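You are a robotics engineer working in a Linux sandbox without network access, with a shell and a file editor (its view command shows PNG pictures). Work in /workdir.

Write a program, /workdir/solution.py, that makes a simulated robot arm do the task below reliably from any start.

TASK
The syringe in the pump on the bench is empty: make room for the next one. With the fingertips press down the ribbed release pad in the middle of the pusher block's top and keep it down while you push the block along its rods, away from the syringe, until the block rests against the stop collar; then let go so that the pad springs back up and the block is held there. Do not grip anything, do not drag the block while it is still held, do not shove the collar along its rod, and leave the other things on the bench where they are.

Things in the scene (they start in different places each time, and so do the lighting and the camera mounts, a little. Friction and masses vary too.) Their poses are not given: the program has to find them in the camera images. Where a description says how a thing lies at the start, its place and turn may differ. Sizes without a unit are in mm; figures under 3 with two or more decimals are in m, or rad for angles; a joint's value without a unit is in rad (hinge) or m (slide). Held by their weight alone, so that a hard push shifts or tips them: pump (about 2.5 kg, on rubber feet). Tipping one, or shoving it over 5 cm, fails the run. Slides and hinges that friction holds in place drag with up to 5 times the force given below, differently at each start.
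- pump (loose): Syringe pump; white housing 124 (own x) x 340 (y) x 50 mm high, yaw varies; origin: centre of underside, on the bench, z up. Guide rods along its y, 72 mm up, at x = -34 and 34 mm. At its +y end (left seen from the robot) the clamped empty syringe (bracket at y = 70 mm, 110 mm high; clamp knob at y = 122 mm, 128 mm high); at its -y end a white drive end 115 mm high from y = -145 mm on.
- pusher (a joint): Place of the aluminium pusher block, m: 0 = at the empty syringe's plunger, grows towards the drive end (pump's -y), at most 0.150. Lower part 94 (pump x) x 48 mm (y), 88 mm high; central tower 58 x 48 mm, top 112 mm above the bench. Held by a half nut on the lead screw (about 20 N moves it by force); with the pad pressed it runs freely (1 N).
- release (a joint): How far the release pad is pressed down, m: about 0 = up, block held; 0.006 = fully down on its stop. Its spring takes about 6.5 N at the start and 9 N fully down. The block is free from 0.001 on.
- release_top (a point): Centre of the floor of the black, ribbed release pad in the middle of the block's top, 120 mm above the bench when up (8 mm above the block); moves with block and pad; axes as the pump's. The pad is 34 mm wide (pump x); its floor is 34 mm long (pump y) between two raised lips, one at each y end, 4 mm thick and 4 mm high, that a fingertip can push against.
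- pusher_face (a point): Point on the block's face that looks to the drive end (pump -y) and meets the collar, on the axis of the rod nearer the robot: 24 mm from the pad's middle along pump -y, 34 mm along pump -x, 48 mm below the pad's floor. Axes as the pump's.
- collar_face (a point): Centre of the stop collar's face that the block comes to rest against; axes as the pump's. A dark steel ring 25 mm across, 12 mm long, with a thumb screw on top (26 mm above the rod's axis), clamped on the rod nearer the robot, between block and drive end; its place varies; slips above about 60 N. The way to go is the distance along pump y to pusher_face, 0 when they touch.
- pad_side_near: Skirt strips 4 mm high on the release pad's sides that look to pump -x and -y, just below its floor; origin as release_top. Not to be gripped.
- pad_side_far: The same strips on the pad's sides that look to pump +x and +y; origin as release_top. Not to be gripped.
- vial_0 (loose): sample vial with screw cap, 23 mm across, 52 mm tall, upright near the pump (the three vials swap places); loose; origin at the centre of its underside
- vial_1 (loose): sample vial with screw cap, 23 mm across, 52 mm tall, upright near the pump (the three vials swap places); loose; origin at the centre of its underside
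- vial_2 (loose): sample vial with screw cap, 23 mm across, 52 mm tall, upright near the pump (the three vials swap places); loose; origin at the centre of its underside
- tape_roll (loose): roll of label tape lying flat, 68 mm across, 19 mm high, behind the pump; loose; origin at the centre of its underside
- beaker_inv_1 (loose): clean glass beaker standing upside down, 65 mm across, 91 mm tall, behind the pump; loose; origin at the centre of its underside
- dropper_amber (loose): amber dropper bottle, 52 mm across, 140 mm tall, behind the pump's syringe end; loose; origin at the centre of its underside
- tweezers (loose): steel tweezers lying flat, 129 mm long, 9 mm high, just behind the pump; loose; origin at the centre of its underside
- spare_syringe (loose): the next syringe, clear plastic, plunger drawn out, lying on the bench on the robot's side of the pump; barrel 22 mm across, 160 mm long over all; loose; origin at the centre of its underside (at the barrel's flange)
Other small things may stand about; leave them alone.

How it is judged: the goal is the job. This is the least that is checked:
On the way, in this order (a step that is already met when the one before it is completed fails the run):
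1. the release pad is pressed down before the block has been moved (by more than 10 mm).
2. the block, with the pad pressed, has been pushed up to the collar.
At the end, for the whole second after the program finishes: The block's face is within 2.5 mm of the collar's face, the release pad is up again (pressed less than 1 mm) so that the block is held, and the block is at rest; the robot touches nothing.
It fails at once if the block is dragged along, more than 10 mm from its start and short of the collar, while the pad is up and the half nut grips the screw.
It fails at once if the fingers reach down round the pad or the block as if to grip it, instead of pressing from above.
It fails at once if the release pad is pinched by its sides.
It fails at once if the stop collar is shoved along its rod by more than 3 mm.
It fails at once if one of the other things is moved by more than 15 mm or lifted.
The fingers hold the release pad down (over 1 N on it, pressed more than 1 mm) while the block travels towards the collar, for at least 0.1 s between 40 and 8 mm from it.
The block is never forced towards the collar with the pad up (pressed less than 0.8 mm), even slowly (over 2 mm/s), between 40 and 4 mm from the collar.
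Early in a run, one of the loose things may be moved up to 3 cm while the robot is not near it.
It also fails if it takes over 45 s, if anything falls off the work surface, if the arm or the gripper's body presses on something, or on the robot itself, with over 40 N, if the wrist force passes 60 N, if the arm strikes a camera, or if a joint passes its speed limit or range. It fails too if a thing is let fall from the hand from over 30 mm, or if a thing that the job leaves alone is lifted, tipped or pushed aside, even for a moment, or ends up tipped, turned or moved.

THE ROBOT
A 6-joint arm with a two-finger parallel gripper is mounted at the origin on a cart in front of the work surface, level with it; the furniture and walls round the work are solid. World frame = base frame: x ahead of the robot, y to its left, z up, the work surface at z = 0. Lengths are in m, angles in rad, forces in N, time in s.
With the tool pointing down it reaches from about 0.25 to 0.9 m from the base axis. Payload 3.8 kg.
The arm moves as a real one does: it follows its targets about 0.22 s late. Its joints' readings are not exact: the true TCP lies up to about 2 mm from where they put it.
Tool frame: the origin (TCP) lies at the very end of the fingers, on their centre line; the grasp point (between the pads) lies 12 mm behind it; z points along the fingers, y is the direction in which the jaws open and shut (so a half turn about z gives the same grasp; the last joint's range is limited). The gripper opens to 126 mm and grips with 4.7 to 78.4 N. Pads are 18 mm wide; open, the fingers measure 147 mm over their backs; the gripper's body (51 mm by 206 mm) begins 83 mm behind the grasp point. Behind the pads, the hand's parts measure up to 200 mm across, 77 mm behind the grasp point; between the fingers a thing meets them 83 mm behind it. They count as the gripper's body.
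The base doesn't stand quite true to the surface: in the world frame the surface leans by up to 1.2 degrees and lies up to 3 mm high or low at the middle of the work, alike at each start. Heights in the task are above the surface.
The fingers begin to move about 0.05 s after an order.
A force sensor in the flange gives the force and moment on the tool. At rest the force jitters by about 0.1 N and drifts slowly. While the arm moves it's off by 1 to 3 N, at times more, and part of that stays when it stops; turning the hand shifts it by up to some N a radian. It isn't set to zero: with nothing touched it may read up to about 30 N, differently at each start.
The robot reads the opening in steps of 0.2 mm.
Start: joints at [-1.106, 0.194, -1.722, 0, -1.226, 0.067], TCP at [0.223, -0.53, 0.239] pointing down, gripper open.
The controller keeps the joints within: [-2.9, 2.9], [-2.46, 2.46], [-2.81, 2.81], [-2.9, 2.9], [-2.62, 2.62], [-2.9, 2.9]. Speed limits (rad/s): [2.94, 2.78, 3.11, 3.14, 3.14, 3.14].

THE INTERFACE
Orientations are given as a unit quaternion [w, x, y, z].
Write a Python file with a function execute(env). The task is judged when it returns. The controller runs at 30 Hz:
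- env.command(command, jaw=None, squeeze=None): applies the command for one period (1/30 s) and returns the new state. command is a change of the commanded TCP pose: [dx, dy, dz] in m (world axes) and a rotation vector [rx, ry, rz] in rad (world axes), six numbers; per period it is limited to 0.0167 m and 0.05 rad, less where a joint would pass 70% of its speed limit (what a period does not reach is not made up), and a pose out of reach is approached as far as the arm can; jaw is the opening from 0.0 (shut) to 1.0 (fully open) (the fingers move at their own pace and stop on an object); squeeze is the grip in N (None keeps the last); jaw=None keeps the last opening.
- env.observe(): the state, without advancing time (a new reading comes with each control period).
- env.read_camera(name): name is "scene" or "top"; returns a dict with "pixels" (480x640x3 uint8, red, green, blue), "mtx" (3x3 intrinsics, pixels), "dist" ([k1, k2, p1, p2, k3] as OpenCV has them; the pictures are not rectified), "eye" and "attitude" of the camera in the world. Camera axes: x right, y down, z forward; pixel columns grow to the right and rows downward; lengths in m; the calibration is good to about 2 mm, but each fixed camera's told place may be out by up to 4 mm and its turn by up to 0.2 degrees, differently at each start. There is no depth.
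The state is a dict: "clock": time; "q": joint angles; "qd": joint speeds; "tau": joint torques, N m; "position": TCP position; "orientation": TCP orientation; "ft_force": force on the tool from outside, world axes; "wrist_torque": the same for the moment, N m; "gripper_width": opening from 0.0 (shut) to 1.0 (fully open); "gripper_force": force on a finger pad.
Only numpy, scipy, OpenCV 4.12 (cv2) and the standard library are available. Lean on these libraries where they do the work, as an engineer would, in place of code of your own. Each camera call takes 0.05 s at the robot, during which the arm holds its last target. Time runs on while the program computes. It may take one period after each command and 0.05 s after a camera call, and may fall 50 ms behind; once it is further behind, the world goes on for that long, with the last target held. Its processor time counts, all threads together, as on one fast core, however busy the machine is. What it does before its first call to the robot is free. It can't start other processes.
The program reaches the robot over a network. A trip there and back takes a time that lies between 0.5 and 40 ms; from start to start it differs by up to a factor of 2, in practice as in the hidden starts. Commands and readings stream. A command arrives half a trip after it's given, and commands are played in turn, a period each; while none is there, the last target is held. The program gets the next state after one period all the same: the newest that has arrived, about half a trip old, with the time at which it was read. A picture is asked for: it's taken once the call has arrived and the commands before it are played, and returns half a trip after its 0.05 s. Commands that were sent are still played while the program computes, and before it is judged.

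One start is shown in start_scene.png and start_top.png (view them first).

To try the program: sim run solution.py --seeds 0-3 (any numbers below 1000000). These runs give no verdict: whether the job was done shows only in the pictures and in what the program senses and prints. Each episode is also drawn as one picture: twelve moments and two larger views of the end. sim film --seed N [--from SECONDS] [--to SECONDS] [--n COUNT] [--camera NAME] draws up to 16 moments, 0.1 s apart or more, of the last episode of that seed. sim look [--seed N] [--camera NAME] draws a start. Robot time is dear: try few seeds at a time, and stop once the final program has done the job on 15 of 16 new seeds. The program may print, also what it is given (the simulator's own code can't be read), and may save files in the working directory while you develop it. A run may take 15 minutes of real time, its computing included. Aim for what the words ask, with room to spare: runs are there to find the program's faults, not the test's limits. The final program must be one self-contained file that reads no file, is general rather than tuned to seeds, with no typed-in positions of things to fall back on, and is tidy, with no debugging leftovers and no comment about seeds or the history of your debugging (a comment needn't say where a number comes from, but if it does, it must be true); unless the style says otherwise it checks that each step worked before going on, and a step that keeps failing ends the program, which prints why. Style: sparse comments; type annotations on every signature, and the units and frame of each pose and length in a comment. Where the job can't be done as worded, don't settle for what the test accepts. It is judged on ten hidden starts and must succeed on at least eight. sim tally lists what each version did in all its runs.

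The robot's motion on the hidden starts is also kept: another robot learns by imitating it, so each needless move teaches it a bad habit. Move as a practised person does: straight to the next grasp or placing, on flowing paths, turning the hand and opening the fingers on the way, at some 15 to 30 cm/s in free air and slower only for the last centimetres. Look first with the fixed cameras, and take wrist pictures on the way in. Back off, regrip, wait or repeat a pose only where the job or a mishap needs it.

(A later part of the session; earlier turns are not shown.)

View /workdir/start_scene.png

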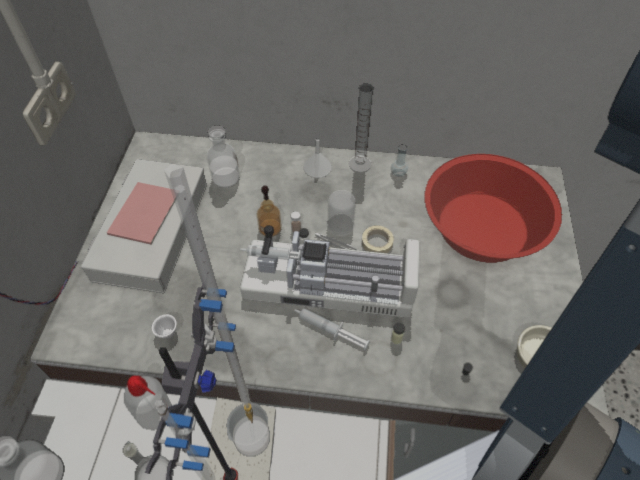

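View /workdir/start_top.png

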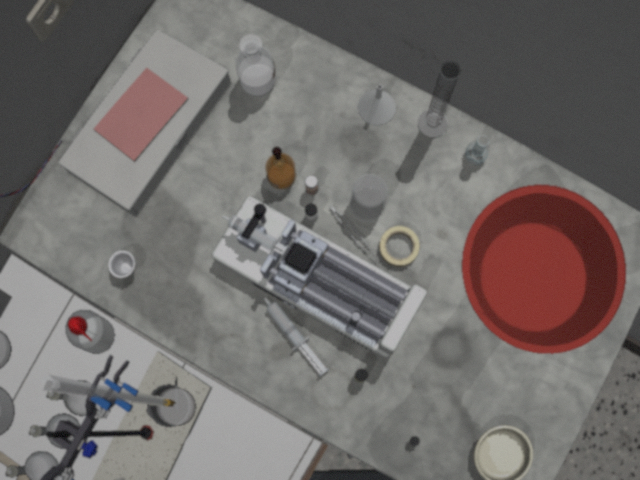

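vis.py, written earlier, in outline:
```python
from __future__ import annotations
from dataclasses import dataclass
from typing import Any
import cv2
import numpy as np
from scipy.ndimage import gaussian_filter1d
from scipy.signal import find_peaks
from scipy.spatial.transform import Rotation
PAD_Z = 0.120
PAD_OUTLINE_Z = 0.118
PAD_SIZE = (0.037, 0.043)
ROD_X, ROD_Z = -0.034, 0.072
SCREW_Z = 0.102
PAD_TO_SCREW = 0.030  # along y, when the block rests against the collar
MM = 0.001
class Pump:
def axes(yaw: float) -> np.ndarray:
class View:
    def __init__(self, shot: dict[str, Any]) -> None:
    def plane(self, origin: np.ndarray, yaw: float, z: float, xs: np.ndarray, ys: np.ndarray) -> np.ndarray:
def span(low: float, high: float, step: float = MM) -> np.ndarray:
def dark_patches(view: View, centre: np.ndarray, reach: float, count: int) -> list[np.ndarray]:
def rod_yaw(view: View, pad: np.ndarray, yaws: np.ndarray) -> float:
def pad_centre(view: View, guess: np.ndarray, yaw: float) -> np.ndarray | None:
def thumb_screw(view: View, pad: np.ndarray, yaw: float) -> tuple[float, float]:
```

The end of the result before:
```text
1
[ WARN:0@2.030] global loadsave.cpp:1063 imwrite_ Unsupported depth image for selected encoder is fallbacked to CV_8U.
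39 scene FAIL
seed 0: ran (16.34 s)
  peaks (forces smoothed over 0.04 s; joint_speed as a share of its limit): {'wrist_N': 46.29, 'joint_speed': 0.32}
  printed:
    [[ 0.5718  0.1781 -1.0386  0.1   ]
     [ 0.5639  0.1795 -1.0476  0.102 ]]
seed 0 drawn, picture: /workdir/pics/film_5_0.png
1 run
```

View /workdir/pics/film_5_0.png

```bash
cd /workdir; cat > t4.py <<'E'
import pickle,numpy as np,cv2
from vis import axes
np.set_printoptions(linewidth=200,precision=2,suppress=True)
d=pickle.load(open('data/exp.pkl','rb')); A=np.eye(3);A[:2,:2]=axes(d['yaw']); o=np.r_[d['pad'],.12]
for i,(ph,t,s) in enumerate(d['log']):
    if ph=='fly' and i%6: continue
    print(i,ph,round(s['clock'],3),(t-o)@A*1e3,(s['position']-o)@A*1e3,(s['ft_force']-d['f0'])@A,round(s['gripper_width'],2))
print(s['q'])
ims=[c['pixels'][100:400,130:530,::-1] for n,k,c in d['shots']]
cv2.imwrite('/tmp/a.png',np.vstack([np.hstack(ims[i:i+4]) for i in (0,4,8)]))
E
python3 t4.py
```

View /tmp/a.png

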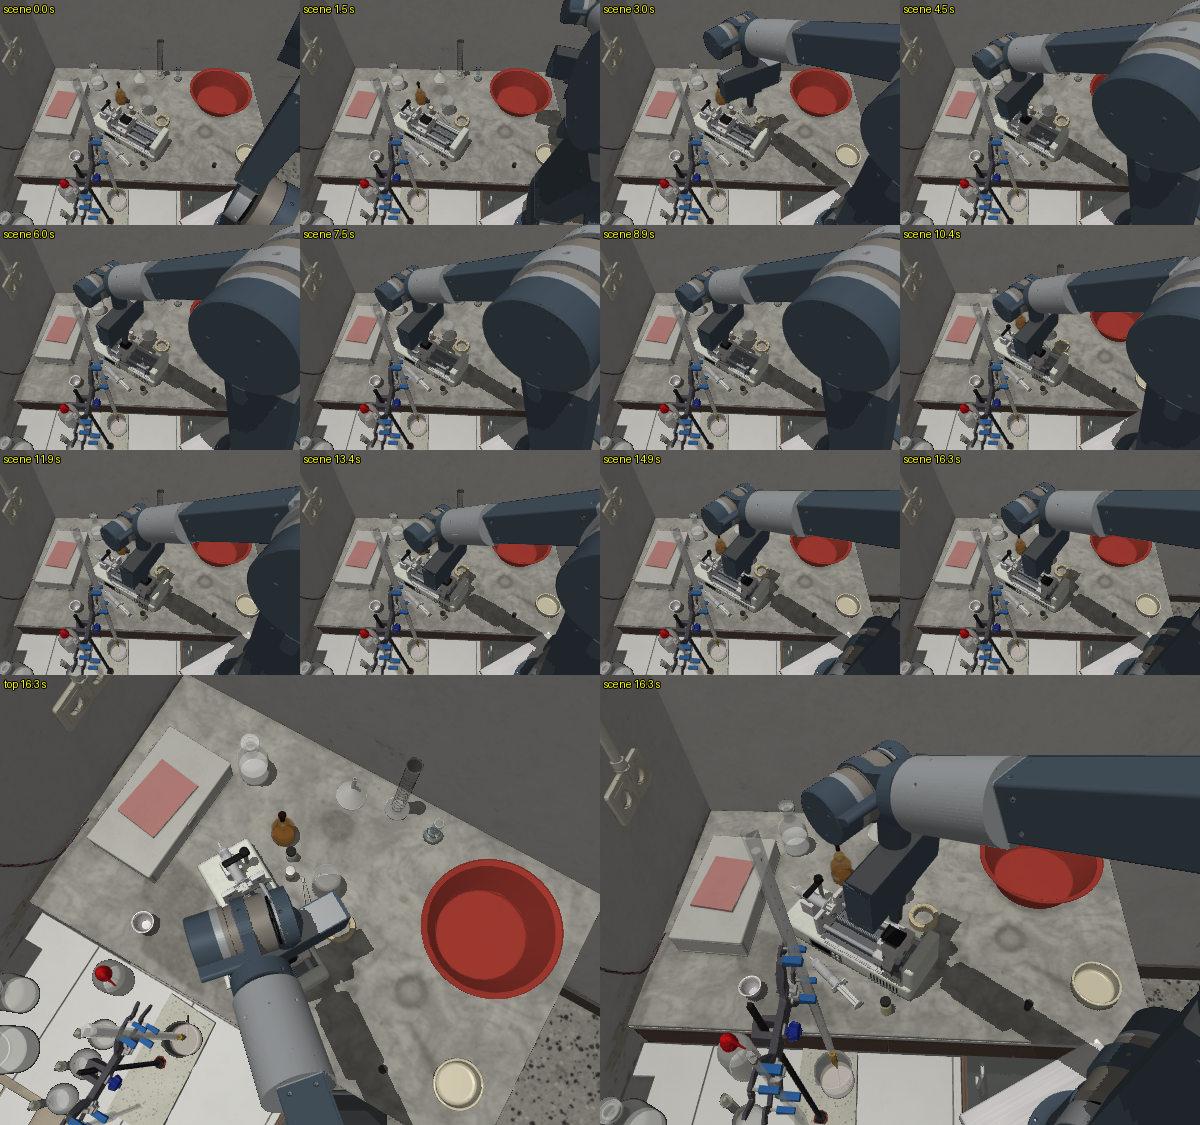

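```text
0 fly 0.2 [ 437.74 -654.82  117.41] [ 437.9  -655.06  117.4 ] [-0.92  7.24 -0.19] 1.0
6 fly 0.4 [ 430.26 -643.63  117.45] [ 437.9  -655.06  117.41] [-0.91  7.6   0.17] 0.82
12 fly 0.6 [ 412.56 -617.16  117.55] [ 432.11 -647.37  117.26] [-0.55  6.09 -0.25] 0.47
18 fly 0.8 [ 385.99 -577.41  117.67] [ 416.32 -622.73  118.29] [-1.38  6.3  -0.48] 0.11
24 fly 1.0 [ 352.03 -526.62  117.69] [ 392.32 -585.56  119.04] [-1.15  6.65 -0.92] 0.0
30 fly 1.2 [ 312.39 -467.31  117.43] [ 360.63 -537.71  119.2 ] [-1.67  7.73 -0.65] 0.0
36 fly 1.4 [ 268.94 -402.32  116.58] [ 323.05 -480.77  119.14] [-3.23  6.76 -0.72] 0.0
42 fly 1.6 [ 223.78 -334.76  114.78] [ 281.51 -417.46  118.51] [-2.94  6.17  0.18] 0.0
48 fly 1.8 [ 179.05 -267.85  111.61] [ 237.02 -351.36  117.01] [-3.15  4.14 -0.54] 0.0
54 fly 2.0 [ 136.84 -204.71  106.69] [ 190.99 -286.75  114.77] [-2.2   3.99  0.2 ] 0.0
60 fly 2.383 [  99.   -148.09   99.75] [ 134.17 -206.67  108.18] [-1.42  1.47 -0.72] 0.0
66 fly 2.583 [  66.94 -100.14   90.72] [ 107.44 -164.05  103.91] [-2.03  2.65  0.31] 0.0
72 fly 2.967 [ 41.54 -62.15  79.77] [ 57.51 -89.58  89.17] [-2.26  2.84  0.45] 0.0
78 fly 3.167 [ 23.01 -34.42  67.41] [ 46.66 -68.98  83.72] [-1.42  0.92 -0.57] 0.0
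84 fly 3.367 [ 10.86 -16.24  54.42] [ 28.98 -41.36  71.73] [-0.32  0.54 -0.13] 0.0
90 fly 3.75 [ 4.01 -6.   41.9 ] [ 11.73 -16.66  55.22] [-0.85  0.46 -0.43] 0.0
96 fly 3.95 [ 0.97 -1.45 31.13] [ 6.74 -8.12 46.19] [-1.02  0.63 -0.19] 0.0
102 fly 4.15 [ 0.09 -0.13 23.45] [ 2.88 -2.91 34.97] [-0.27  0.29 -0.2 ] 0.0
108 fly 4.35 [ 0.   -0.   20.07] [ 1.6   0.53 27.71] [ 0.22 -0.31 -0.84] 0.0
110 hold 4.417 [ 0.  0. 20.] [ 1.52  1.36 26.22] [-0.72 -0.15 -0.24] 0.0
111 hold 4.45 [ 0.  0. 20.] [ 1.5   1.71 25.64] [-0.18  0.46 -0.55] 0.0
112 hold 4.483 [ 0.  0. 20.] [ 1.49  2.   25.16] [-0.34  0.22 -0.1 ] 0.0
113 hold 4.517 [ 0.  0. 20.] [ 1.49  2.23 24.77] [ 0.03  0.   -0.07] 0.0
114 hold 4.55 [ 0.  0. 20.] [ 1.49  2.42 24.47] [-0.15  0.46  0.14] 0.0
115 hold 4.583 [ 0.  0. 20.] [ 1.48  2.56 24.24] [0.12 0.37 0.27] 0.0
116 hold 4.617 [ 0.  0. 20.] [ 1.46  2.52 23.95] [ 0.07 -0.22  0.17] 0.0
117 hold 4.65 [ 0.  0. 20.] [ 1.4   2.27 23.59] [-0.01  0.2   0.09] 0.0
118 hold 4.683 [ 0.  0. 20.] [ 1.33  1.91 23.18] [ 0.17 -0.61  0.48] 0.0
119 hold 4.717 [ 0.  0. 20.] [ 1.25  1.52 22.8 ] [-0.08 -0.03  0.31] 0.0
120 hold 4.75 [ 0.  0. 20.] [ 1.18  1.16 22.45] [ 0.29 -0.27  0.36] 0.0
121 hold 4.783 [ 0.  0. 20.] [ 1.12  0.86 22.16] [ 0.   -0.2  -0.22] 0.0
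122 hold 4.817 [ 0.  0. 20.] [ 1.08  0.64 21.94] [-0.03  0.04 -0.26] 0.0
123 hold 4.85 [ 0.  0. 20.] [ 1.04  0.49 21.78] [ 0.3  -0.04 -0.19] 0.0
124 hold 4.883 [ 0.  0. 20.] [ 1.02  0.39 21.66] [0. 0. 0.] 0.0
125 down 5.1 [ 0.   0.  19.6] [ 0.95  0.14 21.34] [-0.05 -0.04 -0.25] 0.0
126 down 5.133 [ 0.   0.  19.2] [ 0.95  0.1  21.3 ] [-0.04 -0.22 -0.14] 0.0
127 down 5.167 [ 0.   0.  18.8] [ 0.94  0.07 21.27] [ 0.24 -0.43 -0.03] 0.0
128 down 5.2 [ 0.   0.  18.4] [ 0.94  0.06 21.23] [-0.07 -0.23 -0.2 ] 0.0
129 down 5.233 [ 0.  0. 18.] [ 0.94  0.06 21.15] [ 0.16 -0.05  0.27] 0.0
130 down 5.267 [ 0.   0.  17.6] [ 0.94  0.07 21.03] [0.35 0.04 0.2 ] 0.0
131 down 5.3 [ 0.   0.  17.2] [ 0.94  0.08 20.85] [ 0.04  0.28 -0.17] 0.0
132 down 5.333 [ 0.   0.  16.8] [ 0.94  0.08 20.6 ] [-0.03  0.   -0.07] 0.0
133 down 5.367 [ 0.   0.  16.4] [ 0.93  0.05 20.3 ] [-0.03  0.23  0.2 ] 0.0
134 down 5.4 [ 0.  0. 16.] [ 0.93  0.03 19.95] [-0.45  0.08 -0.33] 0.0
135 down 5.433 [ 0.   0.  15.6] [ 0.92 -0.01 19.58] [-0.01  0.05 -0.07] 0.0
136 down 5.467 [ 0.   0.  15.2] [ 0.92 -0.04 19.19] [-0.1  -0.08  0.21] 0.0
137 down 5.5 [ 0.   0.  14.8] [ 0.91 -0.07 18.79] [ 0.06 -0.28 -0.15] 0.0
138 down 5.533 [ 0.   0.  14.4] [ 0.91 -0.09 18.39] [ 0.33  0.08 -0.06] 0.0
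139 down 5.567 [ 0.  0. 14.] [ 0.91 -0.1  17.99] [ 0.22 -0.22  0.19] 0.0
140 down 5.6 [ 0.   0.  13.6] [ 0.91 -0.11 17.59] [ 0.02 -0.22  0.06] 0.0
141 down 5.633 [ 0.   0.  13.2] [ 0.9  -0.11 17.19] [-0.33 -0.15  0.09] 0.0
142 down 5.667 [ 0.   0.  12.8] [ 0.91 -0.11 16.81] [0.15 0.31 0.43] 0.0
143 down 5.7 [ 0.   0.  12.4] [ 0.91 -0.11 16.42] [ 0.03 -0.11  0.04] 0.0
144 down 5.733 [ 0.  0. 12.] [ 0.91 -0.1  16.03] [0.54 0.32 0.7 ] 0.0
145 down 5.767 [ 0.   0.  11.6] [ 0.91 -0.09 15.64] [0.23 0.23 0.01] 0.0
146 down 5.8 [ 0.   0.  11.2] [ 0.91 -0.09 15.25] [-0.05  0.23 -0.04] 0.0
147 down 5.833 [ 0.   0.  10.8] [ 0.91 -0.09 14.86] [-0.02  0.24 -0.16] 0.0
148 down 5.867 [ 0.   0.  10.4] [ 0.91 -0.09 14.46] [0.08 0.32 0.27] 0.0
149 down 5.9 [ 0.  0. 10.] [ 0.91 -0.08 14.07] [0.29 0.07 0.39] 0.0
150 down 5.933 [0.  0.  9.6] [ 0.91 -0.08 13.68] [0.01 0.62 0.11] 0.0
151 down 5.967 [0.  0.  9.2] [ 0.91 -0.08 13.28] [0.44 0.29 0.55] 0.0
152 down 6.0 [0.  0.  8.8] [ 0.91 -0.08 12.88] [0.06 0.78 0.38] 0.0
153 down 6.033 [0.  0.  8.4] [ 0.91 -0.08 12.48] [-0.1   0.4   0.09] 0.0
154 down 6.067 [0. 0. 8.] [ 0.91 -0.08 12.08] [-0.32  0.42  0.32] 0.0
155 down 6.1 [0.  0.  7.6] [ 0.91 -0.08 11.68] [-0.53  0.58  0.03] 0.0
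156 down 6.133 [0.  0.  7.2] [ 0.91 -0.08 11.28] [-0.23 -0.01 -0.17] 0.0
157 down 6.167 [0.  0.  6.8] [ 0.91 -0.08 10.88] [-0.33  0.06  0.21] 0.0
158 down 6.2 [0.  0.  6.4] [ 0.91 -0.08 10.48] [-0.04  0.41  0.16] 0.0
159 down 6.233 [0. 0. 6.] [ 0.91 -0.08 10.09] [ 0.11 -0.03  0.08] 0.0
160 down 6.267 [0.  0.  5.6] [ 0.91 -0.08  9.69] [ 0.22 -0.12 -0.19] 0.0
161 down 6.3 [0.  0.  5.2] [ 0.91 -0.08  9.29] [-0.02 -0.04 -0.05] 0.0
162 down 6.333 [0.  0.  4.8] [ 0.91 -0.08  8.89] [-0.03  0.2   0.11] 0.0
163 down 6.367 [0.  0.  4.4] [ 0.91 -0.08  8.48] [0.   0.21 0.02] 0.0
164 down 6.4 [0. 0. 4.] [ 0.91 -0.08  8.09] [ 0.04  0.22 -0.06] 0.0
165 down 6.433 [0.  0.  3.6] [ 0.91 -0.08  7.69] [-0.09  0.06  0.15] 0.0
166 down 6.467 [0.  0.  3.2] [ 0.91 -0.08  7.29] [-0.19 -0.07  0.35] 0.0
167 down 6.5 [0.  0.  2.8] [ 0.91 -0.08  6.88] [-0.24  0.04  0.2 ] 0.0
168 down 6.533 [0.  0.  2.4] [ 0.91 -0.08  6.49] [ 0.13 -0.19  0.35] 0.0
169 down 6.567 [0. 0. 2.] [ 0.92 -0.08  6.09] [ 0.1  -0.32 -0.07] 0.0
170 down 6.6 [0.  0.  1.6] [ 0.91 -0.08  5.69] [ 0.05 -0.02  0.25] 0.0
171 down 6.633 [0.  0.  1.2] [ 0.91 -0.08  5.29] [-0.35  0.1   0.31] 0.0
172 down 6.667 [0.  0.  0.8] [ 0.91 -0.08  4.88] [0.01 0.38 0.12] 0.0
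173 down 6.7 [0.  0.  0.4] [ 0.91 -0.08  4.49] [-0.14  0.64  0.32] 0.0
174 down 6.733 [ 0.  0. -0.] [ 0.91 -0.08  4.08] [-0.08  0.29  0.27] 0.0
175 down 6.767 [ 0.   0.  -0.4] [ 0.91 -0.08  3.68] [-0.16  0.02 -0.06] 0.0
176 down 6.8 [ 0.   0.  -0.8] [ 0.91 -0.08  3.29] [-0.46 -0.09  0.19] 0.0
177 down 6.833 [ 0.   0.  -1.2] [ 0.91 -0.08  2.89] [-0.43 -0.07  0.16] 0.0
178 down 6.867 [ 0.   0.  -1.6] [ 0.91 -0.08  2.48] [-0.56  0.09  0.14] 0.0
179 down 6.9 [ 0.  0. -2.] [ 0.91 -0.08  2.09] [-0.42 -0.22  0.83] 0.0
180 down 6.933 [ 0.   0.  -2.4] [ 0.91 -0.08  1.69] [-0.46  0.23  0.49] 0.0
181 down 6.967 [ 0.   0.  -2.8] [ 0.91 -0.08  1.29] [-0.37 -0.25  0.52] 0.0
182 down 7.0 [ 0.   0.  -3.2] [ 0.92 -0.07  0.93] [-0.6  -0.22  1.99] 0.0
183 down 7.033 [ 0.   0.  -3.6] [ 0.92 -0.06  0.6 ] [ 0.32 -0.72  3.44] 0.0
184 down 7.067 [ 0.    0.   -3.75] [ 0.93 -0.04  0.32] [-0.26 -1.37  5.05] 0.0
185 down 7.1 [ 0.   0.  -3.9] [ 0.93 -0.02  0.04] [-0.59 -1.38  6.22] 0.0
186 down 7.133 [ 0.    0.   -4.05] [ 0.95  0.07 -0.24] [-0.77 -1.59  6.43] 0.0
187 down 7.167 [ 0.   0.  -4.2] [ 0.96  0.15 -0.54] [-0.85 -1.12  6.87] 0.0
188 down 7.2 [ 0.    0.   -4.35] [ 0.96  0.18 -0.86] [-0.88 -1.13  6.46] 0.0
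189 down 7.233 [ 0.   0.  -4.5] [ 0.96  0.18 -1.15] [-0.83 -0.92  6.56] 0.0
190 down 7.267 [ 0.    0.   -4.65] [ 0.97  0.19 -1.43] [-0.83 -1.3   6.51] 0.0
191 down 7.3 [ 0.   0.  -4.8] [ 0.96  0.19 -1.68] [-0.24 -1.14  6.63] 0.0
192 down 7.333 [ 0.    0.   -4.95] [ 0.97  0.2  -1.9 ] [-0.22 -1.26  6.63] 0.0
193 down 7.367 [ 0.   0.  -5.1] [ 0.97  0.21 -2.09] [-0.35 -1.18  6.85] 0.0
194 down 7.4 [ 0.    0.   -5.25] [ 0.97  0.23 -2.27] [-0.09 -1.25  7.2 ] 0.0
195 down 7.433 [ 0.   0.  -5.4] [ 0.97  0.25 -2.43] [-0.12 -1.21  7.07] 0.0
196 down 7.467 [ 0.    0.   -5.55] [ 0.98  0.27 -2.59] [ 0.05 -1.28  7.07] 0.0
197 down 7.5 [ 0.   0.  -5.7] [ 0.98  0.29 -2.73] [ 0.09 -1.14  7.29] 0.0
198 down 7.533 [ 0.    0.   -5.85] [ 0.98  0.3  -2.88] [-0.19 -0.92  7.23] 0.0
199 down 7.567 [ 0.  0. -6.] [ 0.98  0.31 -3.03] [-0.14 -0.93  7.37] 0.0
200 down 7.6 [ 0.    0.   -6.15] [ 0.99  0.32 -3.17] [-0.15 -0.97  7.36] 0.0
201 down 7.633 [ 0.   0.  -6.3] [ 0.99  0.34 -3.32] [-0.16 -0.95  7.52] 0.0
202 down 7.667 [ 0.    0.   -6.45] [ 0.99  0.35 -3.46] [-0.29 -0.85  7.11] 0.0
203 down 7.7 [ 0.   0.  -6.6] [ 0.99  0.35 -3.61] [-0.24 -0.9   7.56] 0.0
204 down 7.733 [ 0.    0.   -6.75] [ 1.    0.36 -3.75] [-0.42 -0.69  7.69] 0.0
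205 down 7.767 [ 0.   0.  -6.9] [ 0.99  0.37 -3.89] [-0.23 -0.73  7.65] 0.0
206 down 7.8 [ 0.    0.   -7.05] [ 1.    0.38 -4.03] [-0.36 -0.49  7.73] 0.0
207 down 7.833 [ 0.   0.  -7.2] [ 1.    0.39 -4.17] [-0.31 -0.88  8.01] 0.0
208 down 7.867 [ 0.    0.   -7.35] [ 1.    0.4  -4.31] [-0.13 -0.75  8.04] 0.0
209 down 7.9 [ 0.   0.  -7.5] [ 1.    0.41 -4.46] [-0.42 -0.74  8.05] 0.0
210 down 7.933 [ 0.    0.   -7.65] [ 1.    0.42 -4.6 ] [-0.28 -0.48  8.  ] 0.0
211 down 7.967 [ 0.   0.  -7.8] [ 1.    0.43 -4.74] [-0.14 -0.98  8.09] 0.0
212 down 8.0 [ 0.    0.   -7.95] [ 1.01  0.44 -4.87] [-0.25 -0.96  8.27] 0.0
213 down 8.033 [ 0.   0.  -8.1] [ 1.01  0.45 -5.02] [-0.02 -1.1   8.24] 0.0
214 down 8.067 [ 0.    0.   -8.25] [ 1.01  0.46 -5.16] [-0.3  -0.87  8.44] 0.0
215 down 8.1 [ 0.   0.  -8.4] [ 1.01  0.47 -5.3 ] [-0.4  -0.48  9.37] 0.0
216 down 8.133 [ 0.    0.   -8.55] [ 1.02  0.55 -5.34] [-0.36 -0.76 11.48] 0.0
217 down 8.167 [ 0.   0.  -8.7] [ 1.04  0.66 -5.38] [-0.93 -1.06 13.48] 0.0
218 hold2 8.2 [ 0.   0.  -8.7] [ 1.05  0.76 -5.4 ] [-1.08 -0.91 14.41] 0.0
219 hold2 8.233 [ 0.   0.  -8.7] [ 1.06  0.85 -5.42] [-1.39 -0.91 15.49] 0.0
220 hold2 8.267 [ 0.   0.  -8.7] [ 1.07  0.94 -5.44] [-1.91 -1.01 16.28] 0.0
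221 hold2 8.3 [ 0.   0.  -8.7] [ 1.09  1.02 -5.45] [-1.89 -0.94 17.17] 0.0
222 hold2 8.333 [ 0.   0.  -8.7] [ 1.09  1.09 -5.47] [-1.81 -1.31 18.28] 0.0
223 hold2 8.367 [ 0.   0.  -8.7] [ 1.1   1.15 -5.48] [-2.26 -1.33 18.78] 0.0
224 hold2 8.4 [ 0.   0.  -8.7] [ 1.11  1.19 -5.49] [-2.45 -1.36 19.3 ] 0.0
225 hold2 8.433 [ 0.   0.  -8.7] [ 1.11  1.23 -5.5 ] [-2.62 -1.49 19.6 ] 0.0
226 hold2 8.467 [ 0.   0.  -8.7] [ 1.12  1.26 -5.5 ] [-2.85 -1.42 19.82] 0.0
227 hold2 8.5 [ 0.   0.  -8.7] [ 1.12  1.28 -5.5 ] [-2.86 -0.99 19.8 ] 0.0
228 hold2 8.533 [ 0.   0.  -8.7] [ 1.12  1.29 -5.5 ] [-3.06 -1.19 19.96] 0.0
229 hold2 8.567 [ 0.   0.  -8.7] [ 1.12  1.31 -5.5 ] [-2.99 -1.12 20.02] 0.0
230 push 8.6 [-0.   -1.5  -8.64] [ 1.12  1.32 -5.5 ] [-2.97 -1.26 20.17] 0.0
231 push 8.633 [-0.   -3.   -8.58] [ 1.12  1.32 -5.5 ] [-2.92 -1.24 19.83] 0.0
232 push 8.667 [-0.   -4.5  -8.52] [ 1.13  1.33 -5.5 ] [-2.89 -1.44 20.04] 0.0
233 push 8.7 [-0.   -6.   -8.46] [ 1.13  1.36 -5.5 ] [-3.07 -1.24 20.13] 0.0
234 push 8.733 [-0.  -7.5 -8.4] [ 1.13  1.39 -5.53] [-3.14 -0.68 22.19] 0.0
235 push 8.767 [-0.   -9.   -8.32] [ 1.13  1.37 -5.66] [-3.38  0.05 29.33] 0.0
236 push 8.8 [ -0.   -10.5   -8.16] [ 1.13  1.35 -5.83] [-3.78  0.68 40.13] 0.0
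237 push 8.833 [ -0.   -12.    -7.96] [ 1.14  1.33 -5.98] [-4.29  1.43 49.39] 0.0
238 push 8.867 [ -0.   -13.5   -7.76] [ 1.12  1.19 -5.98] [-3.77  1.96 48.41] 0.0
239 push 8.9 [ -0.   -15.    -7.56] [ 1.06  0.66 -5.93] [-1.51  1.96 44.54] 0.0
240 push 8.933 [ -0.   -16.5   -7.36] [ 0.95 -0.28 -5.9 ] [ 1.02  1.29 43.64] 0.0
241 push 8.967 [ -0.   -18.    -7.16] [ 0.81 -1.49 -5.91] [ 5.71  1.02 44.09] 0.0
242 push 9.0 [ -0.   -19.5   -6.96] [ 0.66 -2.83 -5.9 ] [ 9.77  1.34 43.13] 0.0
243 push 9.033 [ -0.   -21.    -6.76] [ 0.49 -4.21 -5.87] [14.26  1.31 41.49] 0.0
244 push 9.067 [ -0.   -22.5   -6.56] [ 0.31 -5.63 -5.84] [17.97  1.   38.54] 0.0
245 push 9.1 [ -0.   -24.    -6.36] [ 0.14 -7.07 -5.81] [21.54  1.49 36.45] 0.0
246 push 9.133 [ -0.   -25.5   -6.16] [-0.06 -8.52 -5.78] [24.87  1.96 35.66] 0.0
247 push 9.167 [ -0.   -27.    -5.96] [-0.29 -9.98 -5.72] [24.97  2.2  35.53] 0.0
248 push 9.2 [ -0.   -28.5   -5.76] [ -0.53 -11.46  -5.62] [25.37  1.81 35.22] 0.0
249 push 9.233 [ -0.   -30.    -5.56] [ -0.76 -12.96  -5.51] [23.46  1.88 33.98] 0.0
250 push 9.267 [ -0.   -31.5   -5.36] [ -0.85 -14.55  -5.43] [23.6   2.42 32.66] 0.0
251 push 9.3 [ -0.   -33.    -5.18] [ -0.9  -16.19  -5.37] [23.22  1.96 30.92] 0.0
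252 push 9.333 [ -0.   -34.5   -5.01] [ -0.92 -17.87  -5.34] [22.89  2.47 30.17] 0.0
253 push 9.367 [ -0.   -36.    -4.85] [ -0.95 -19.54  -5.31] [22.58  2.49 29.39] 0.0
254 push 9.4 [ -0.   -37.5   -4.69] [ -0.98 -21.19  -5.27] [22.    1.51 28.92] 0.0
255 push 9.433 [ -0.   -39.    -4.54] [ -1.02 -22.85  -5.23] [21.47  1.83 27.99] 0.0
256 push 9.467 [ -0.  -40.5  -4.4] [ -1.06 -24.49  -5.18] [21.9   1.84 26.74] 0.0
257 push 9.5 [ -0.   -42.    -4.28] [ -1.11 -26.14  -5.13] [20.84  1.87 25.6 ] 0.0
258 push 9.533 [ -0.   -43.5   -4.16] [ -1.15 -27.77  -5.08] [21.02  2.35 24.66] 0.0
259 push 9.567 [ -0.   -45.    -4.05] [ -1.2  -29.4   -5.03] [20.54  1.93 24.45] 0.0
260 push 9.6 [ -0.   -46.5   -3.95] [ -1.25 -31.03  -4.99] [20.69  2.13 24.33] 0.0
261 push 9.633 [ -0.   -48.    -3.84] [ -1.3  -32.64  -4.94] [20.12  2.3  22.94] 0.0
262 push 9.667 [ -0.   -49.5   -3.76] [ -1.34 -34.25  -4.91] [19.97  1.36 22.7 ] 0.0
263 push 9.7 [ -0.   -51.    -3.67] [ -1.38 -35.86  -4.87] [19.38  1.95 21.45] 0.0
264 push 9.733 [ -0.   -52.5   -3.59] [ -1.42 -37.46  -4.83] [19.08  2.   20.67] 0.0
265 push 9.767 [ -0.   -54.    -3.53] [ -1.46 -39.06  -4.79] [18.27  1.68 20.52] 0.0
266 push 9.8 [ -0.   -55.5   -3.46] [ -1.49 -40.65  -4.76] [18.32  2.07 19.94] 0.0
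267 push 9.833 [ -0.  -57.   -3.4] [ -1.52 -42.24  -4.73] [18.15  2.21 19.68] 0.0
268 push 9.867 [ -0.   -58.5   -3.35] [ -1.65 -43.87  -4.75] [11.94  2.46 14.28] 0.0
269 push 9.9 [ -0.   -60.    -3.34] [ -1.99 -46.06  -5.15] [4.06 1.74 7.59] 0.0
270 push 9.933 [ -0.   -61.5   -3.41] [ -2.22 -48.1   -5.42] [ 9.06  1.26 12.95] 0.0
271 push 9.967 [ -0.   -63.    -3.42] [ -2.35 -49.9   -5.5 ] [11.89  0.15 16.86] 0.0
272 push 10.0 [ -0.   -64.5   -3.39] [ -2.36 -51.2   -5.46] [11.98  1.89 14.47] 0.0
273 push 10.033 [ -0.   -66.    -3.38] [ -2.33 -52.54  -5.39] [10.92  2.44 10.52] 0.0
274 push 10.067 [ -0.   -67.5   -3.42] [ -2.36 -54.09  -5.37] [ 9.72  2.28 10.21] 0.0
275 push 10.1 [ -0.   -69.    -3.46] [ -2.37 -55.68  -5.39] [10.63  2.37 11.85] 0.0
276 push 10.133 [ -0.   -70.5   -3.48] [ -2.38 -57.23  -5.41] [10.87  2.77 11.47] 0.0
277 push 10.167 [ -0.  -72.   -3.5] [ -2.38 -58.73  -5.4 ] [10.19  2.18 11.78] 0.0
278 push 10.2 [ -0.   -73.5   -3.53] [ -2.37 -60.24  -5.39] [10.56  1.83 10.96] 0.0
279 push 10.233 [ -0.   -75.    -3.56] [ -2.36 -61.74  -5.39] [10.33  1.59 11.27] 0.0
280 push 10.267 [ -0.   -76.5   -3.58] [ -2.35 -63.25  -5.39] [10.81  1.46 11.  ] 0.0
281 push 10.3 [ -0.   -78.    -3.61] [ -2.34 -64.75  -5.39] [11.23  1.94 11.94] 0.0
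282 push 10.333 [ -0.   -79.5   -3.63] [ -2.33 -66.25  -5.4 ] [10.99  2.2  11.36] 0.0
283 push 10.367 [ -0.   -81.    -3.66] [ -2.32 -67.74  -5.39] [11.    1.52 11.59] 0.0
284 push 10.4 [ -0.   -82.5   -3.68] [ -2.31 -69.23  -5.4 ] [10.08  1.95 11.83] 0.0
285 push 10.433 [ -0.   -84.    -3.71] [ -2.31 -70.72  -5.4 ] [10.65  2.27 11.67] 0.0
286 push 10.467 [ -0.   -85.5   -3.73] [ -2.3  -72.21  -5.4 ] [10.28  2.83 11.76] 0.0
287 push 10.5 [ -0.   -87.    -3.75] [ -2.29 -73.7   -5.4 ] [10.48  2.07 12.43] 0.0
288 push 10.533 [ -0.   -88.5   -3.77] [ -2.28 -75.19  -5.4 ] [10.65  1.97 12.17] 0.0
289 push 10.567 [ -0.   -90.    -3.79] [ -2.27 -76.68  -5.4 ] [10.79  1.68 12.22] 0.0
290 push 10.6 [ -0.  -90.3  -3.8] [ -2.26 -78.17  -5.41] [10.85  2.27 12.54] 0.0
291 push 10.633 [ -0.   -90.6   -3.82] [ -2.26 -79.66  -5.41] [11.4   2.07 12.49] 0.0
292 push 10.667 [ -0.   -90.9   -3.83] [ -2.25 -81.15  -5.41] [11.14  2.31 13.05] 0.0
293 push 10.7 [ -0.   -91.2   -3.84] [ -2.24 -82.6   -5.41] [10.96  2.34 13.  ] 0.0
294 push 10.733 [ -0.   -91.5   -3.85] [ -2.24 -83.96  -5.41] [10.83  1.59 12.41] 0.0
295 push 10.767 [ -0.   -91.8   -3.87] [ -2.24 -85.13  -5.41] [10.33  1.04 12.71] 0.0
296 push 10.8 [ -0.   -92.1   -3.88] [ -2.24 -86.13  -5.41] [10.65  1.   12.29] 0.0
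297 push 10.833 [ -0.  -92.4  -3.9] [ -2.23 -86.93  -5.4 ] [10.53  1.31 12.15] 0.0
298 push 10.867 [ -0.   -92.7   -3.92] [ -2.22 -87.58  -5.4 ] [10.28  1.33 12.27] 0.0
299 push 10.9 [ -0.   -93.    -3.93] [ -2.21 -88.13  -5.41] [10.34  1.96 12.31] 0.0
300 push 10.933 [ -0.   -93.3   -3.95] [ -2.21 -88.58  -5.41] [10.42  1.71 11.92] 0.0
301 push 10.967 [ -0.   -93.6   -3.97] [ -2.2  -88.99  -5.41] [ 9.96  1.98 12.31] 0.0
302 push 11.0 [ -0.   -93.9   -3.99] [ -2.2  -89.35  -5.41] [10.18  2.16 12.08] 0.0
303 push 11.033 [ -0.   -94.2   -4.01] [ -2.19 -89.69  -5.42] [10.25  1.79 12.65] 0.0
304 push 11.067 [ -0.   -94.5   -4.02] [ -2.19 -90.02  -5.42] [10.    2.03 12.6 ] 0.0
305 push 11.1 [ -0.   -94.8   -4.04] [ -2.19 -90.34  -5.43] [10.42  1.53 12.74] 0.0
306 push 11.133 [ -0.   -95.1   -4.05] [ -2.19 -90.65  -5.43] [10.36  1.47 12.93] 0.0
307 push 11.167 [ -0.   -95.4   -4.06] [ -2.18 -90.95  -5.43] [ 9.67  1.28 12.94] 0.0
308 push 11.2 [ -0.   -95.7   -4.07] [ -2.18 -91.26  -5.43] [ 9.7   1.62 12.96] 0.0
309 push 11.233 [ -0.   -96.    -4.08] [ -2.18 -91.55  -5.43] [ 9.63  1.76 13.17] 0.0
310 push 11.267 [ -0.   -96.3   -4.09] [ -2.17 -91.85  -5.44] [ 9.75  1.37 13.45] 0.0
311 push 11.3 [ -0.   -96.6   -4.09] [ -2.17 -92.15  -5.44] [ 9.89  1.23 13.58] 0.0
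312 push 11.333 [ -0.  -96.9  -4.1] [ -2.17 -92.44  -5.44] [ 9.75  1.18 13.33] 0.0
313 push 11.367 [ -0.  -97.2  -4.1] [ -2.17 -92.73  -5.44] [ 9.66  1.15 13.62] 0.0
314 push 11.4 [ -0.   -97.5   -4.11] [ -2.17 -93.03  -5.45] [ 9.8   1.35 13.81] 0.0
315 push 11.433 [ -0.   -97.8   -4.11] [ -2.16 -93.32  -5.45] [ 9.64  1.75 13.44] 0.0
316 push 11.467 [ -0.   -98.1   -4.12] [ -2.16 -93.62  -5.45] [ 9.68  1.42 13.3 ] 0.0
317 push 11.5 [ -0.   -98.4   -4.12] [ -2.16 -93.91  -5.45] [ 9.6   1.57 13.19] 0.0
318 push 11.533 [ -0.   -98.7   -4.13] [ -2.16 -94.21  -5.45] [ 9.72  1.48 14.1 ] 0.0
319 push 11.567 [ -0.   -99.    -4.13] [ -2.15 -94.5   -5.45] [ 9.49  1.79 13.88] 0.0
320 push 11.6 [ -0.   -99.3   -4.13] [ -2.15 -94.8   -5.45] [ 9.54  1.6  14.02] 0.0
321 push 11.633 [ -0.   -99.6   -4.13] [ -2.15 -95.1   -5.45] [ 9.73  1.46 14.54] 0.0
322 push 11.667 [ -0.   -99.9   -4.13] [ -2.15 -95.39  -5.45] [ 9.86  1.48 14.26] 0.0
323 push 11.7 [  -0.   -100.2    -4.12] [ -2.15 -95.69  -5.45] [ 9.83  1.66 14.01] 0.0
324 push 11.733 [  -0.   -100.5    -4.12] [ -2.15 -95.99  -5.45] [10.15  2.17 14.14] 0.0
325 push 11.767 [  -0.   -100.8    -4.12] [ -2.14 -96.29  -5.45] [10.    1.68 14.13] 0.0
326 push 11.8 [  -0.   -101.1    -4.12] [ -2.14 -96.59  -5.45] [ 9.83  2.17 14.21] 0.0
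327 push 11.833 [  -0.   -101.4    -4.12] [ -2.14 -96.89  -5.45] [ 9.85  1.81 13.87] 0.0
328 push 11.867 [  -0.   -101.7    -4.12] [ -2.14 -97.19  -5.45] [ 9.81  1.51 13.99] 0.0
329 push 11.9 [  -0.   -102.     -4.12] [ -2.14 -97.49  -5.45] [10.2   2.26 13.84] 0.0
330 push 11.933 [  -0.   -102.3    -4.12] [ -2.14 -97.8   -5.45] [10.25  2.45 14.  ] 0.0
331 push 11.967 [  -0.   -102.6    -4.12] [ -2.13 -98.1   -5.45] [ 9.85  2.24 13.67] 0.0
332 push 12.0 [  -0.   -102.9    -4.12] [ -2.14 -98.4   -5.45] [10.11  2.1  13.75] 0.0
333 push 12.033 [  -0.   -103.2    -4.13] [ -2.13 -98.7   -5.45] [10.27  1.86 13.56] 0.0
334 push 12.067 [  -0.   -103.5    -4.13] [ -2.13 -99.    -5.45] [10.31  2.13 13.68] 0.0
335 push 12.1 [  -0.   -103.8    -4.13] [ -2.13 -99.3   -5.45] [10.    1.87 13.6 ] 0.0
336 push 12.133 [  -0.   -104.1    -4.14] [ -2.13 -99.61  -5.45] [ 9.91  1.94 13.58] 0.0
337 push 12.167 [  -0.   -104.4    -4.14] [ -2.13 -99.91  -5.45] [ 9.91  1.91 13.56] 0.0
338 push 12.2 [  -0.   -104.7    -4.15] [ -2.1  -99.99  -5.42] [ 9.24  4.08 12.58] 0.0
339 push 12.233 [  -0.   -105.     -4.16] [  -2.08 -100.02   -5.4 ] [ 8.48  5.01 11.45] 0.0
340 push 12.267 [  -0.   -105.3    -4.19] [  -2.06 -100.06   -5.38] [ 8.26  5.71 10.23] 0.0
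341 push 12.3 [  -0.   -105.6    -4.22] [  -2.07 -100.14   -5.37] [6.25 6.51 9.39] 0.0
342 push 12.333 [  -0.   -105.9    -4.27] [  -2.1  -100.25   -5.37] [5.72 8.36 9.46] 0.0
343 push 12.367 [  -0.   -106.2    -4.32] [  -2.14 -100.41   -5.36] [4.23 8.09 9.04] 0.0
344 push 12.4 [  -0.   -106.5    -4.37] [  -2.18 -100.59   -5.36] [3.39 8.75 8.83] 0.0
345 push 12.433 [  -0.   -106.8    -4.42] [  -2.24 -100.8    -5.36] [2.43 8.76 8.86] 0.0
346 push 12.467 [  -0.   -107.1    -4.47] [  -2.28 -101.01   -5.37] [1.85 9.   9.01] 0.0
347 push 12.5 [  -0.   -107.4    -4.52] [  -2.33 -101.24   -5.37] [2.15 9.97 9.04] 0.0
348 push 12.533 [  -0.   -107.7    -4.57] [  -2.37 -101.47   -5.37] [1.32 9.34 9.42] 0.0
349 push 12.567 [  -0.   -108.     -4.61] [  -2.41 -101.68   -5.38] [ 1.63 10.73  9.02] 0.0
350 push 12.6 [  -0.   -108.3    -4.66] [  -2.46 -101.91   -5.38] [ 1.88 10.76  9.53] 0.0
351 push 12.633 [  -0.   -108.6    -4.71] [  -2.5  -102.12   -5.39] [1.38 9.95 9.87] 0.0
352 push 12.667 [  -0.   -108.9    -4.75] [  -2.54 -102.33   -5.39] [1.62 9.6  9.6 ] 0.0
353 push 12.7 [  -0.   -109.2    -4.79] [  -2.58 -102.54   -5.4 ] [ 1.78 10.28  9.74] 0.0
354 push 12.733 [  -0.   -109.5    -4.84] [  -2.61 -102.74   -5.4 ] [ 1.65 10.56  9.85] 0.0
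355 push 12.767 [  -0.   -109.8    -4.88] [  -2.65 -102.95   -5.41] [ 1.74 11.1  10.14] 0.0
356 push 12.8 [  -0.   -110.1    -4.92] [  -2.69 -103.16   -5.41] [ 1.39 10.88 10.35] 0.0
357 push 12.833 [  -0.   -110.4    -4.95] [  -2.72 -103.37   -5.41] [ 1.27 11.21 10.64] 0.0
358 push 12.867 [  -0.   -110.7    -4.99] [  -2.67 -103.61   -5.42] [-0.11 11.81 10.58] 0.0
359 push 12.9 [  -0.   -111.     -5.02] [  -2.61 -103.87   -5.43] [-1.23 12.   10.84] 0.0
360 push 12.933 [  -0.   -111.3    -5.05] [  -2.56 -104.12   -5.43] [-1.51 12.2  10.93] 0.0
361 hold3 12.967 [  -0.   -111.3    -5.05] [  -2.53 -104.36   -5.43] [-1.15 11.6  11.67] 0.0
362 hold3 13.0 [  -0.   -111.3    -5.05] [  -2.51 -104.59   -5.44] [-0.99 12.69 11.16] 0.0
363 hold3 13.033 [  -0.   -111.3    -5.05] [  -2.49 -104.83   -5.44] [-0.93 11.79 11.67] 0.0
364 hold3 13.067 [  -0.   -111.3    -5.05] [  -2.48 -105.05   -5.44] [-1.09 13.02 11.5 ] 0.0
365 hold3 13.1 [  -0.   -111.3    -5.05] [  -2.46 -105.26   -5.45] [-1.12 13.28 11.1 ] 0.0
366 hold3 13.133 [  -0.   -111.3    -5.05] [  -2.45 -105.46   -5.45] [-1.11 11.79 12.  ] 0.0
367 hold3 13.167 [  -0.   -111.3    -5.05] [  -2.44 -105.61   -5.45] [-0.95 13.22 11.6 ] 0.0
368 hold3 13.2 [  -0.   -111.3    -5.05] [  -2.44 -105.75   -5.45] [-0.7  13.17 11.65] 0.0
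369 hold3 13.233 [  -0.   -111.3    -5.05] [  -2.44 -105.86   -5.45] [-0.77 12.06 11.62] 0.0
370 hold3 13.267 [  -0.   -111.3    -5.05] [  -2.43 -105.94   -5.46] [-0.62 12.27 11.72] 0.0
371 hold3 13.3 [  -0.   -111.3    -5.05] [  -2.43 -105.99   -5.46] [-0.45 11.35 11.54] 0.0
372 hold3 13.333 [  -0.   -111.3    -5.05] [  -2.43 -106.01   -5.45] [-0.75 12.2  11.44] 0.0
373 up 13.367 [  -0.   -111.3    -4.45] [  -2.42 -106.03   -5.45] [-0.72 12.5  11.43] 0.0
374 up 13.4 [  -0.   -111.3    -3.85] [  -2.42 -106.06   -5.45] [-0.79 11.64 11.86] 0.0
375 up 13.433 [  -0.   -111.3    -3.25] [  -2.42 -106.07   -5.46] [-1.   11.93 11.94] 0.0
376 up 13.467 [  -0.   -111.3    -2.65] [  -2.42 -106.07   -5.44] [-0.98 12.25 11.02] 0.0
377 up 13.5 [  -0.   -111.3    -2.05] [  -2.43 -106.12   -5.42] [-0.79 11.45 10.04] 0.0
378 up 13.533 [  -0.   -111.3    -1.45] [  -2.43 -106.19   -5.39] [-0.72  9.93  8.37] 0.0
379 up 13.567 [  -0.   -111.3    -0.85] [  -2.41 -106.18   -5.28] [-1.2   8.22  8.21] 0.0
380 up 13.6 [  -0.   -111.3    -0.25] [  -2.4  -106.16   -5.12] [-1.21  7.51  8.04] 0.0
381 up 13.633 [  -0.   -111.3     0.35] [  -2.38 -106.12   -4.9 ] [-1.41  6.26  7.92] 0.0
382 up 13.667 [  -0.   -111.3     0.95] [  -2.37 -106.08   -4.65] [-1.66  5.13  7.75] 0.0
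383 up 13.7 [  -0.   -111.3     1.55] [  -2.36 -106.03   -4.37] [-1.84  3.69  7.5 ] 0.0
384 up 13.733 [  -0.   -111.3     2.15] [  -2.37 -106.08   -3.98] [-1.86  5.59  7.7 ] 0.0
385 up 13.767 [  -0.   -111.3     2.75] [  -2.37 -106.11   -3.61] [-1.8   6.42  7.41] 0.0
386 up 13.8 [  -0.   -111.3     3.35] [  -2.38 -106.14   -3.2 ] [-1.52  6.96  7.32] 0.0
387 up 13.833 [  -0.   -111.3     3.95] [  -2.39 -106.23   -2.8 ] [-1.19  6.95  6.85] 0.0
388 up2 13.867 [  -0.   -111.3     6.95] [  -2.42 -106.45   -2.39] [-0.58  7.13  7.07] 0.0
389 up2 13.9 [  -0.   -111.3     9.95] [  -2.47 -106.72   -1.99] [0.02 6.8  6.9 ] 0.0
390 up2 13.933 [  -0.   -111.3    12.95] [  -2.52 -107.06   -1.59] [0.44 6.56 6.58] 0.0
391 up2 13.967 [  -0.   -111.3    15.95] [  -2.61 -107.5    -1.14] [0.57 7.2  6.27] 0.0
392 up2 14.0 [  -0.   -111.3    18.95] [  -2.62 -107.58   -0.45] [ 0.81 10.68  6.36] 0.0
393 up2 14.033 [  -0.   -111.3    21.95] [  -2.65 -107.7     0.41] [ 1.09 13.61  3.63] 0.0
394 up2 14.067 [  -0.   -111.3    24.95] [  -2.73 -108.1     1.51] [ 1.06 13.26 -1.7 ] 0.0
395 up2 14.1 [  -0.   -111.3    27.95] [  -2.96 -109.27    2.83] [ 0.77  9.58 -6.86] 0.0
396 up2 14.133 [  -0.   -111.3    30.95] [  -3.27 -110.9     4.34] [ 0.34  6.58 -7.22] 0.0
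397 up2 14.167 [  -0.   -111.3    33.95] [  -3.5  -112.11    6.14] [-0.29  5.51 -4.92] 0.0
398 up2 14.2 [  -0.   -111.3    36.95] [  -3.77 -113.6     8.28] [-0.38  0.15 -0.77] 0.0
399 up2 14.233 [  -0.   -111.3    39.95] [  -3.88 -114.63   10.86] [-0.74 -1.   -0.86] 0.0
400 up2 14.267 [  -0.   -111.3    42.95] [  -3.66 -114.84   14.  ] [ 0.24 -1.03 -1.  ] 0.0
401 up2 14.3 [  -0.   -111.3    45.95] [  -3.21 -114.52   17.64] [-0.5   0.09 -0.46] 0.0
402 up2 14.333 [  -0.   -111.3    48.95] [  -2.64 -113.9    21.62] [-0.04  0.01 -0.05] 0.0
403 up2 14.367 [  -0.   -111.3    51.95] [  -2.03 -113.16   25.75] [-0.23 -0.13 -0.2 ] 0.0
404 up2 14.4 [  -0.   -111.3    54.95] [  -1.44 -112.45   29.88] [ 1.37  0.11 -0.29] 0.0
405 up2 14.433 [  -0.   -111.3    57.95] [  -0.91 -111.87   33.88] [-0.05  0.14 -1.19] 0.0
406 up2 14.467 [  -0.   -111.3    60.95] [  -0.46 -111.46   37.7 ] [0.26 0.55 0.47] 0.0
407 up2 14.5 [  -0.   -111.3    63.95] [  -0.1  -111.22   41.32] [-0.58  0.75  0.59] 0.0
408 end 14.533 [  -0.   -111.3    63.95] [   0.18 -111.12   44.74] [-0.08  0.58  0.29] 0.0
409 end 14.567 [  -0.   -111.3    63.95] [   0.39 -111.11   48.02] [ 0.51 -0.15  0.01] 0.0
410 end 14.6 [  -0.   -111.3    63.95] [   0.56 -111.14   51.18] [-0.21  0.26 -0.22] 0.0
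411 end 14.633 [  -0.   -111.3    63.95] [   0.7  -111.09   54.17] [ 0.39 -0.14 -0.42] 0.0
412 end 14.667 [  -0.   -111.3    63.95] [   0.83 -110.92   56.84] [-0.12  0.21  0.33] 0.0
413 end 14.7 [  -0.   -111.3    63.95] [   0.94 -110.73   59.08] [-0.05  0.24 -0.16] 0.0
414 end 14.733 [  -0.   -111.3    63.95] [   0.79 -110.57   60.8 ] [-0.11 -0.01  0.34] 0.0
415 end 14.767 [  -0.   -111.3    63.95] [   0.63 -110.55   62.03] [-0.34  0.54  0.46] 0.0
416 end 14.8 [  -0.   -111.3    63.95] [   0.62 -110.65   62.88] [0.12 0.14 0.19] 0.0
417 end 14.833 [  -0.   -111.3    63.95] [   0.6  -110.84   63.39] [-0.08 -0.16 -0.2 ] 0.0
[ 0.33  0.06 -1.99  0.   -1.09 -0.2 ]
```

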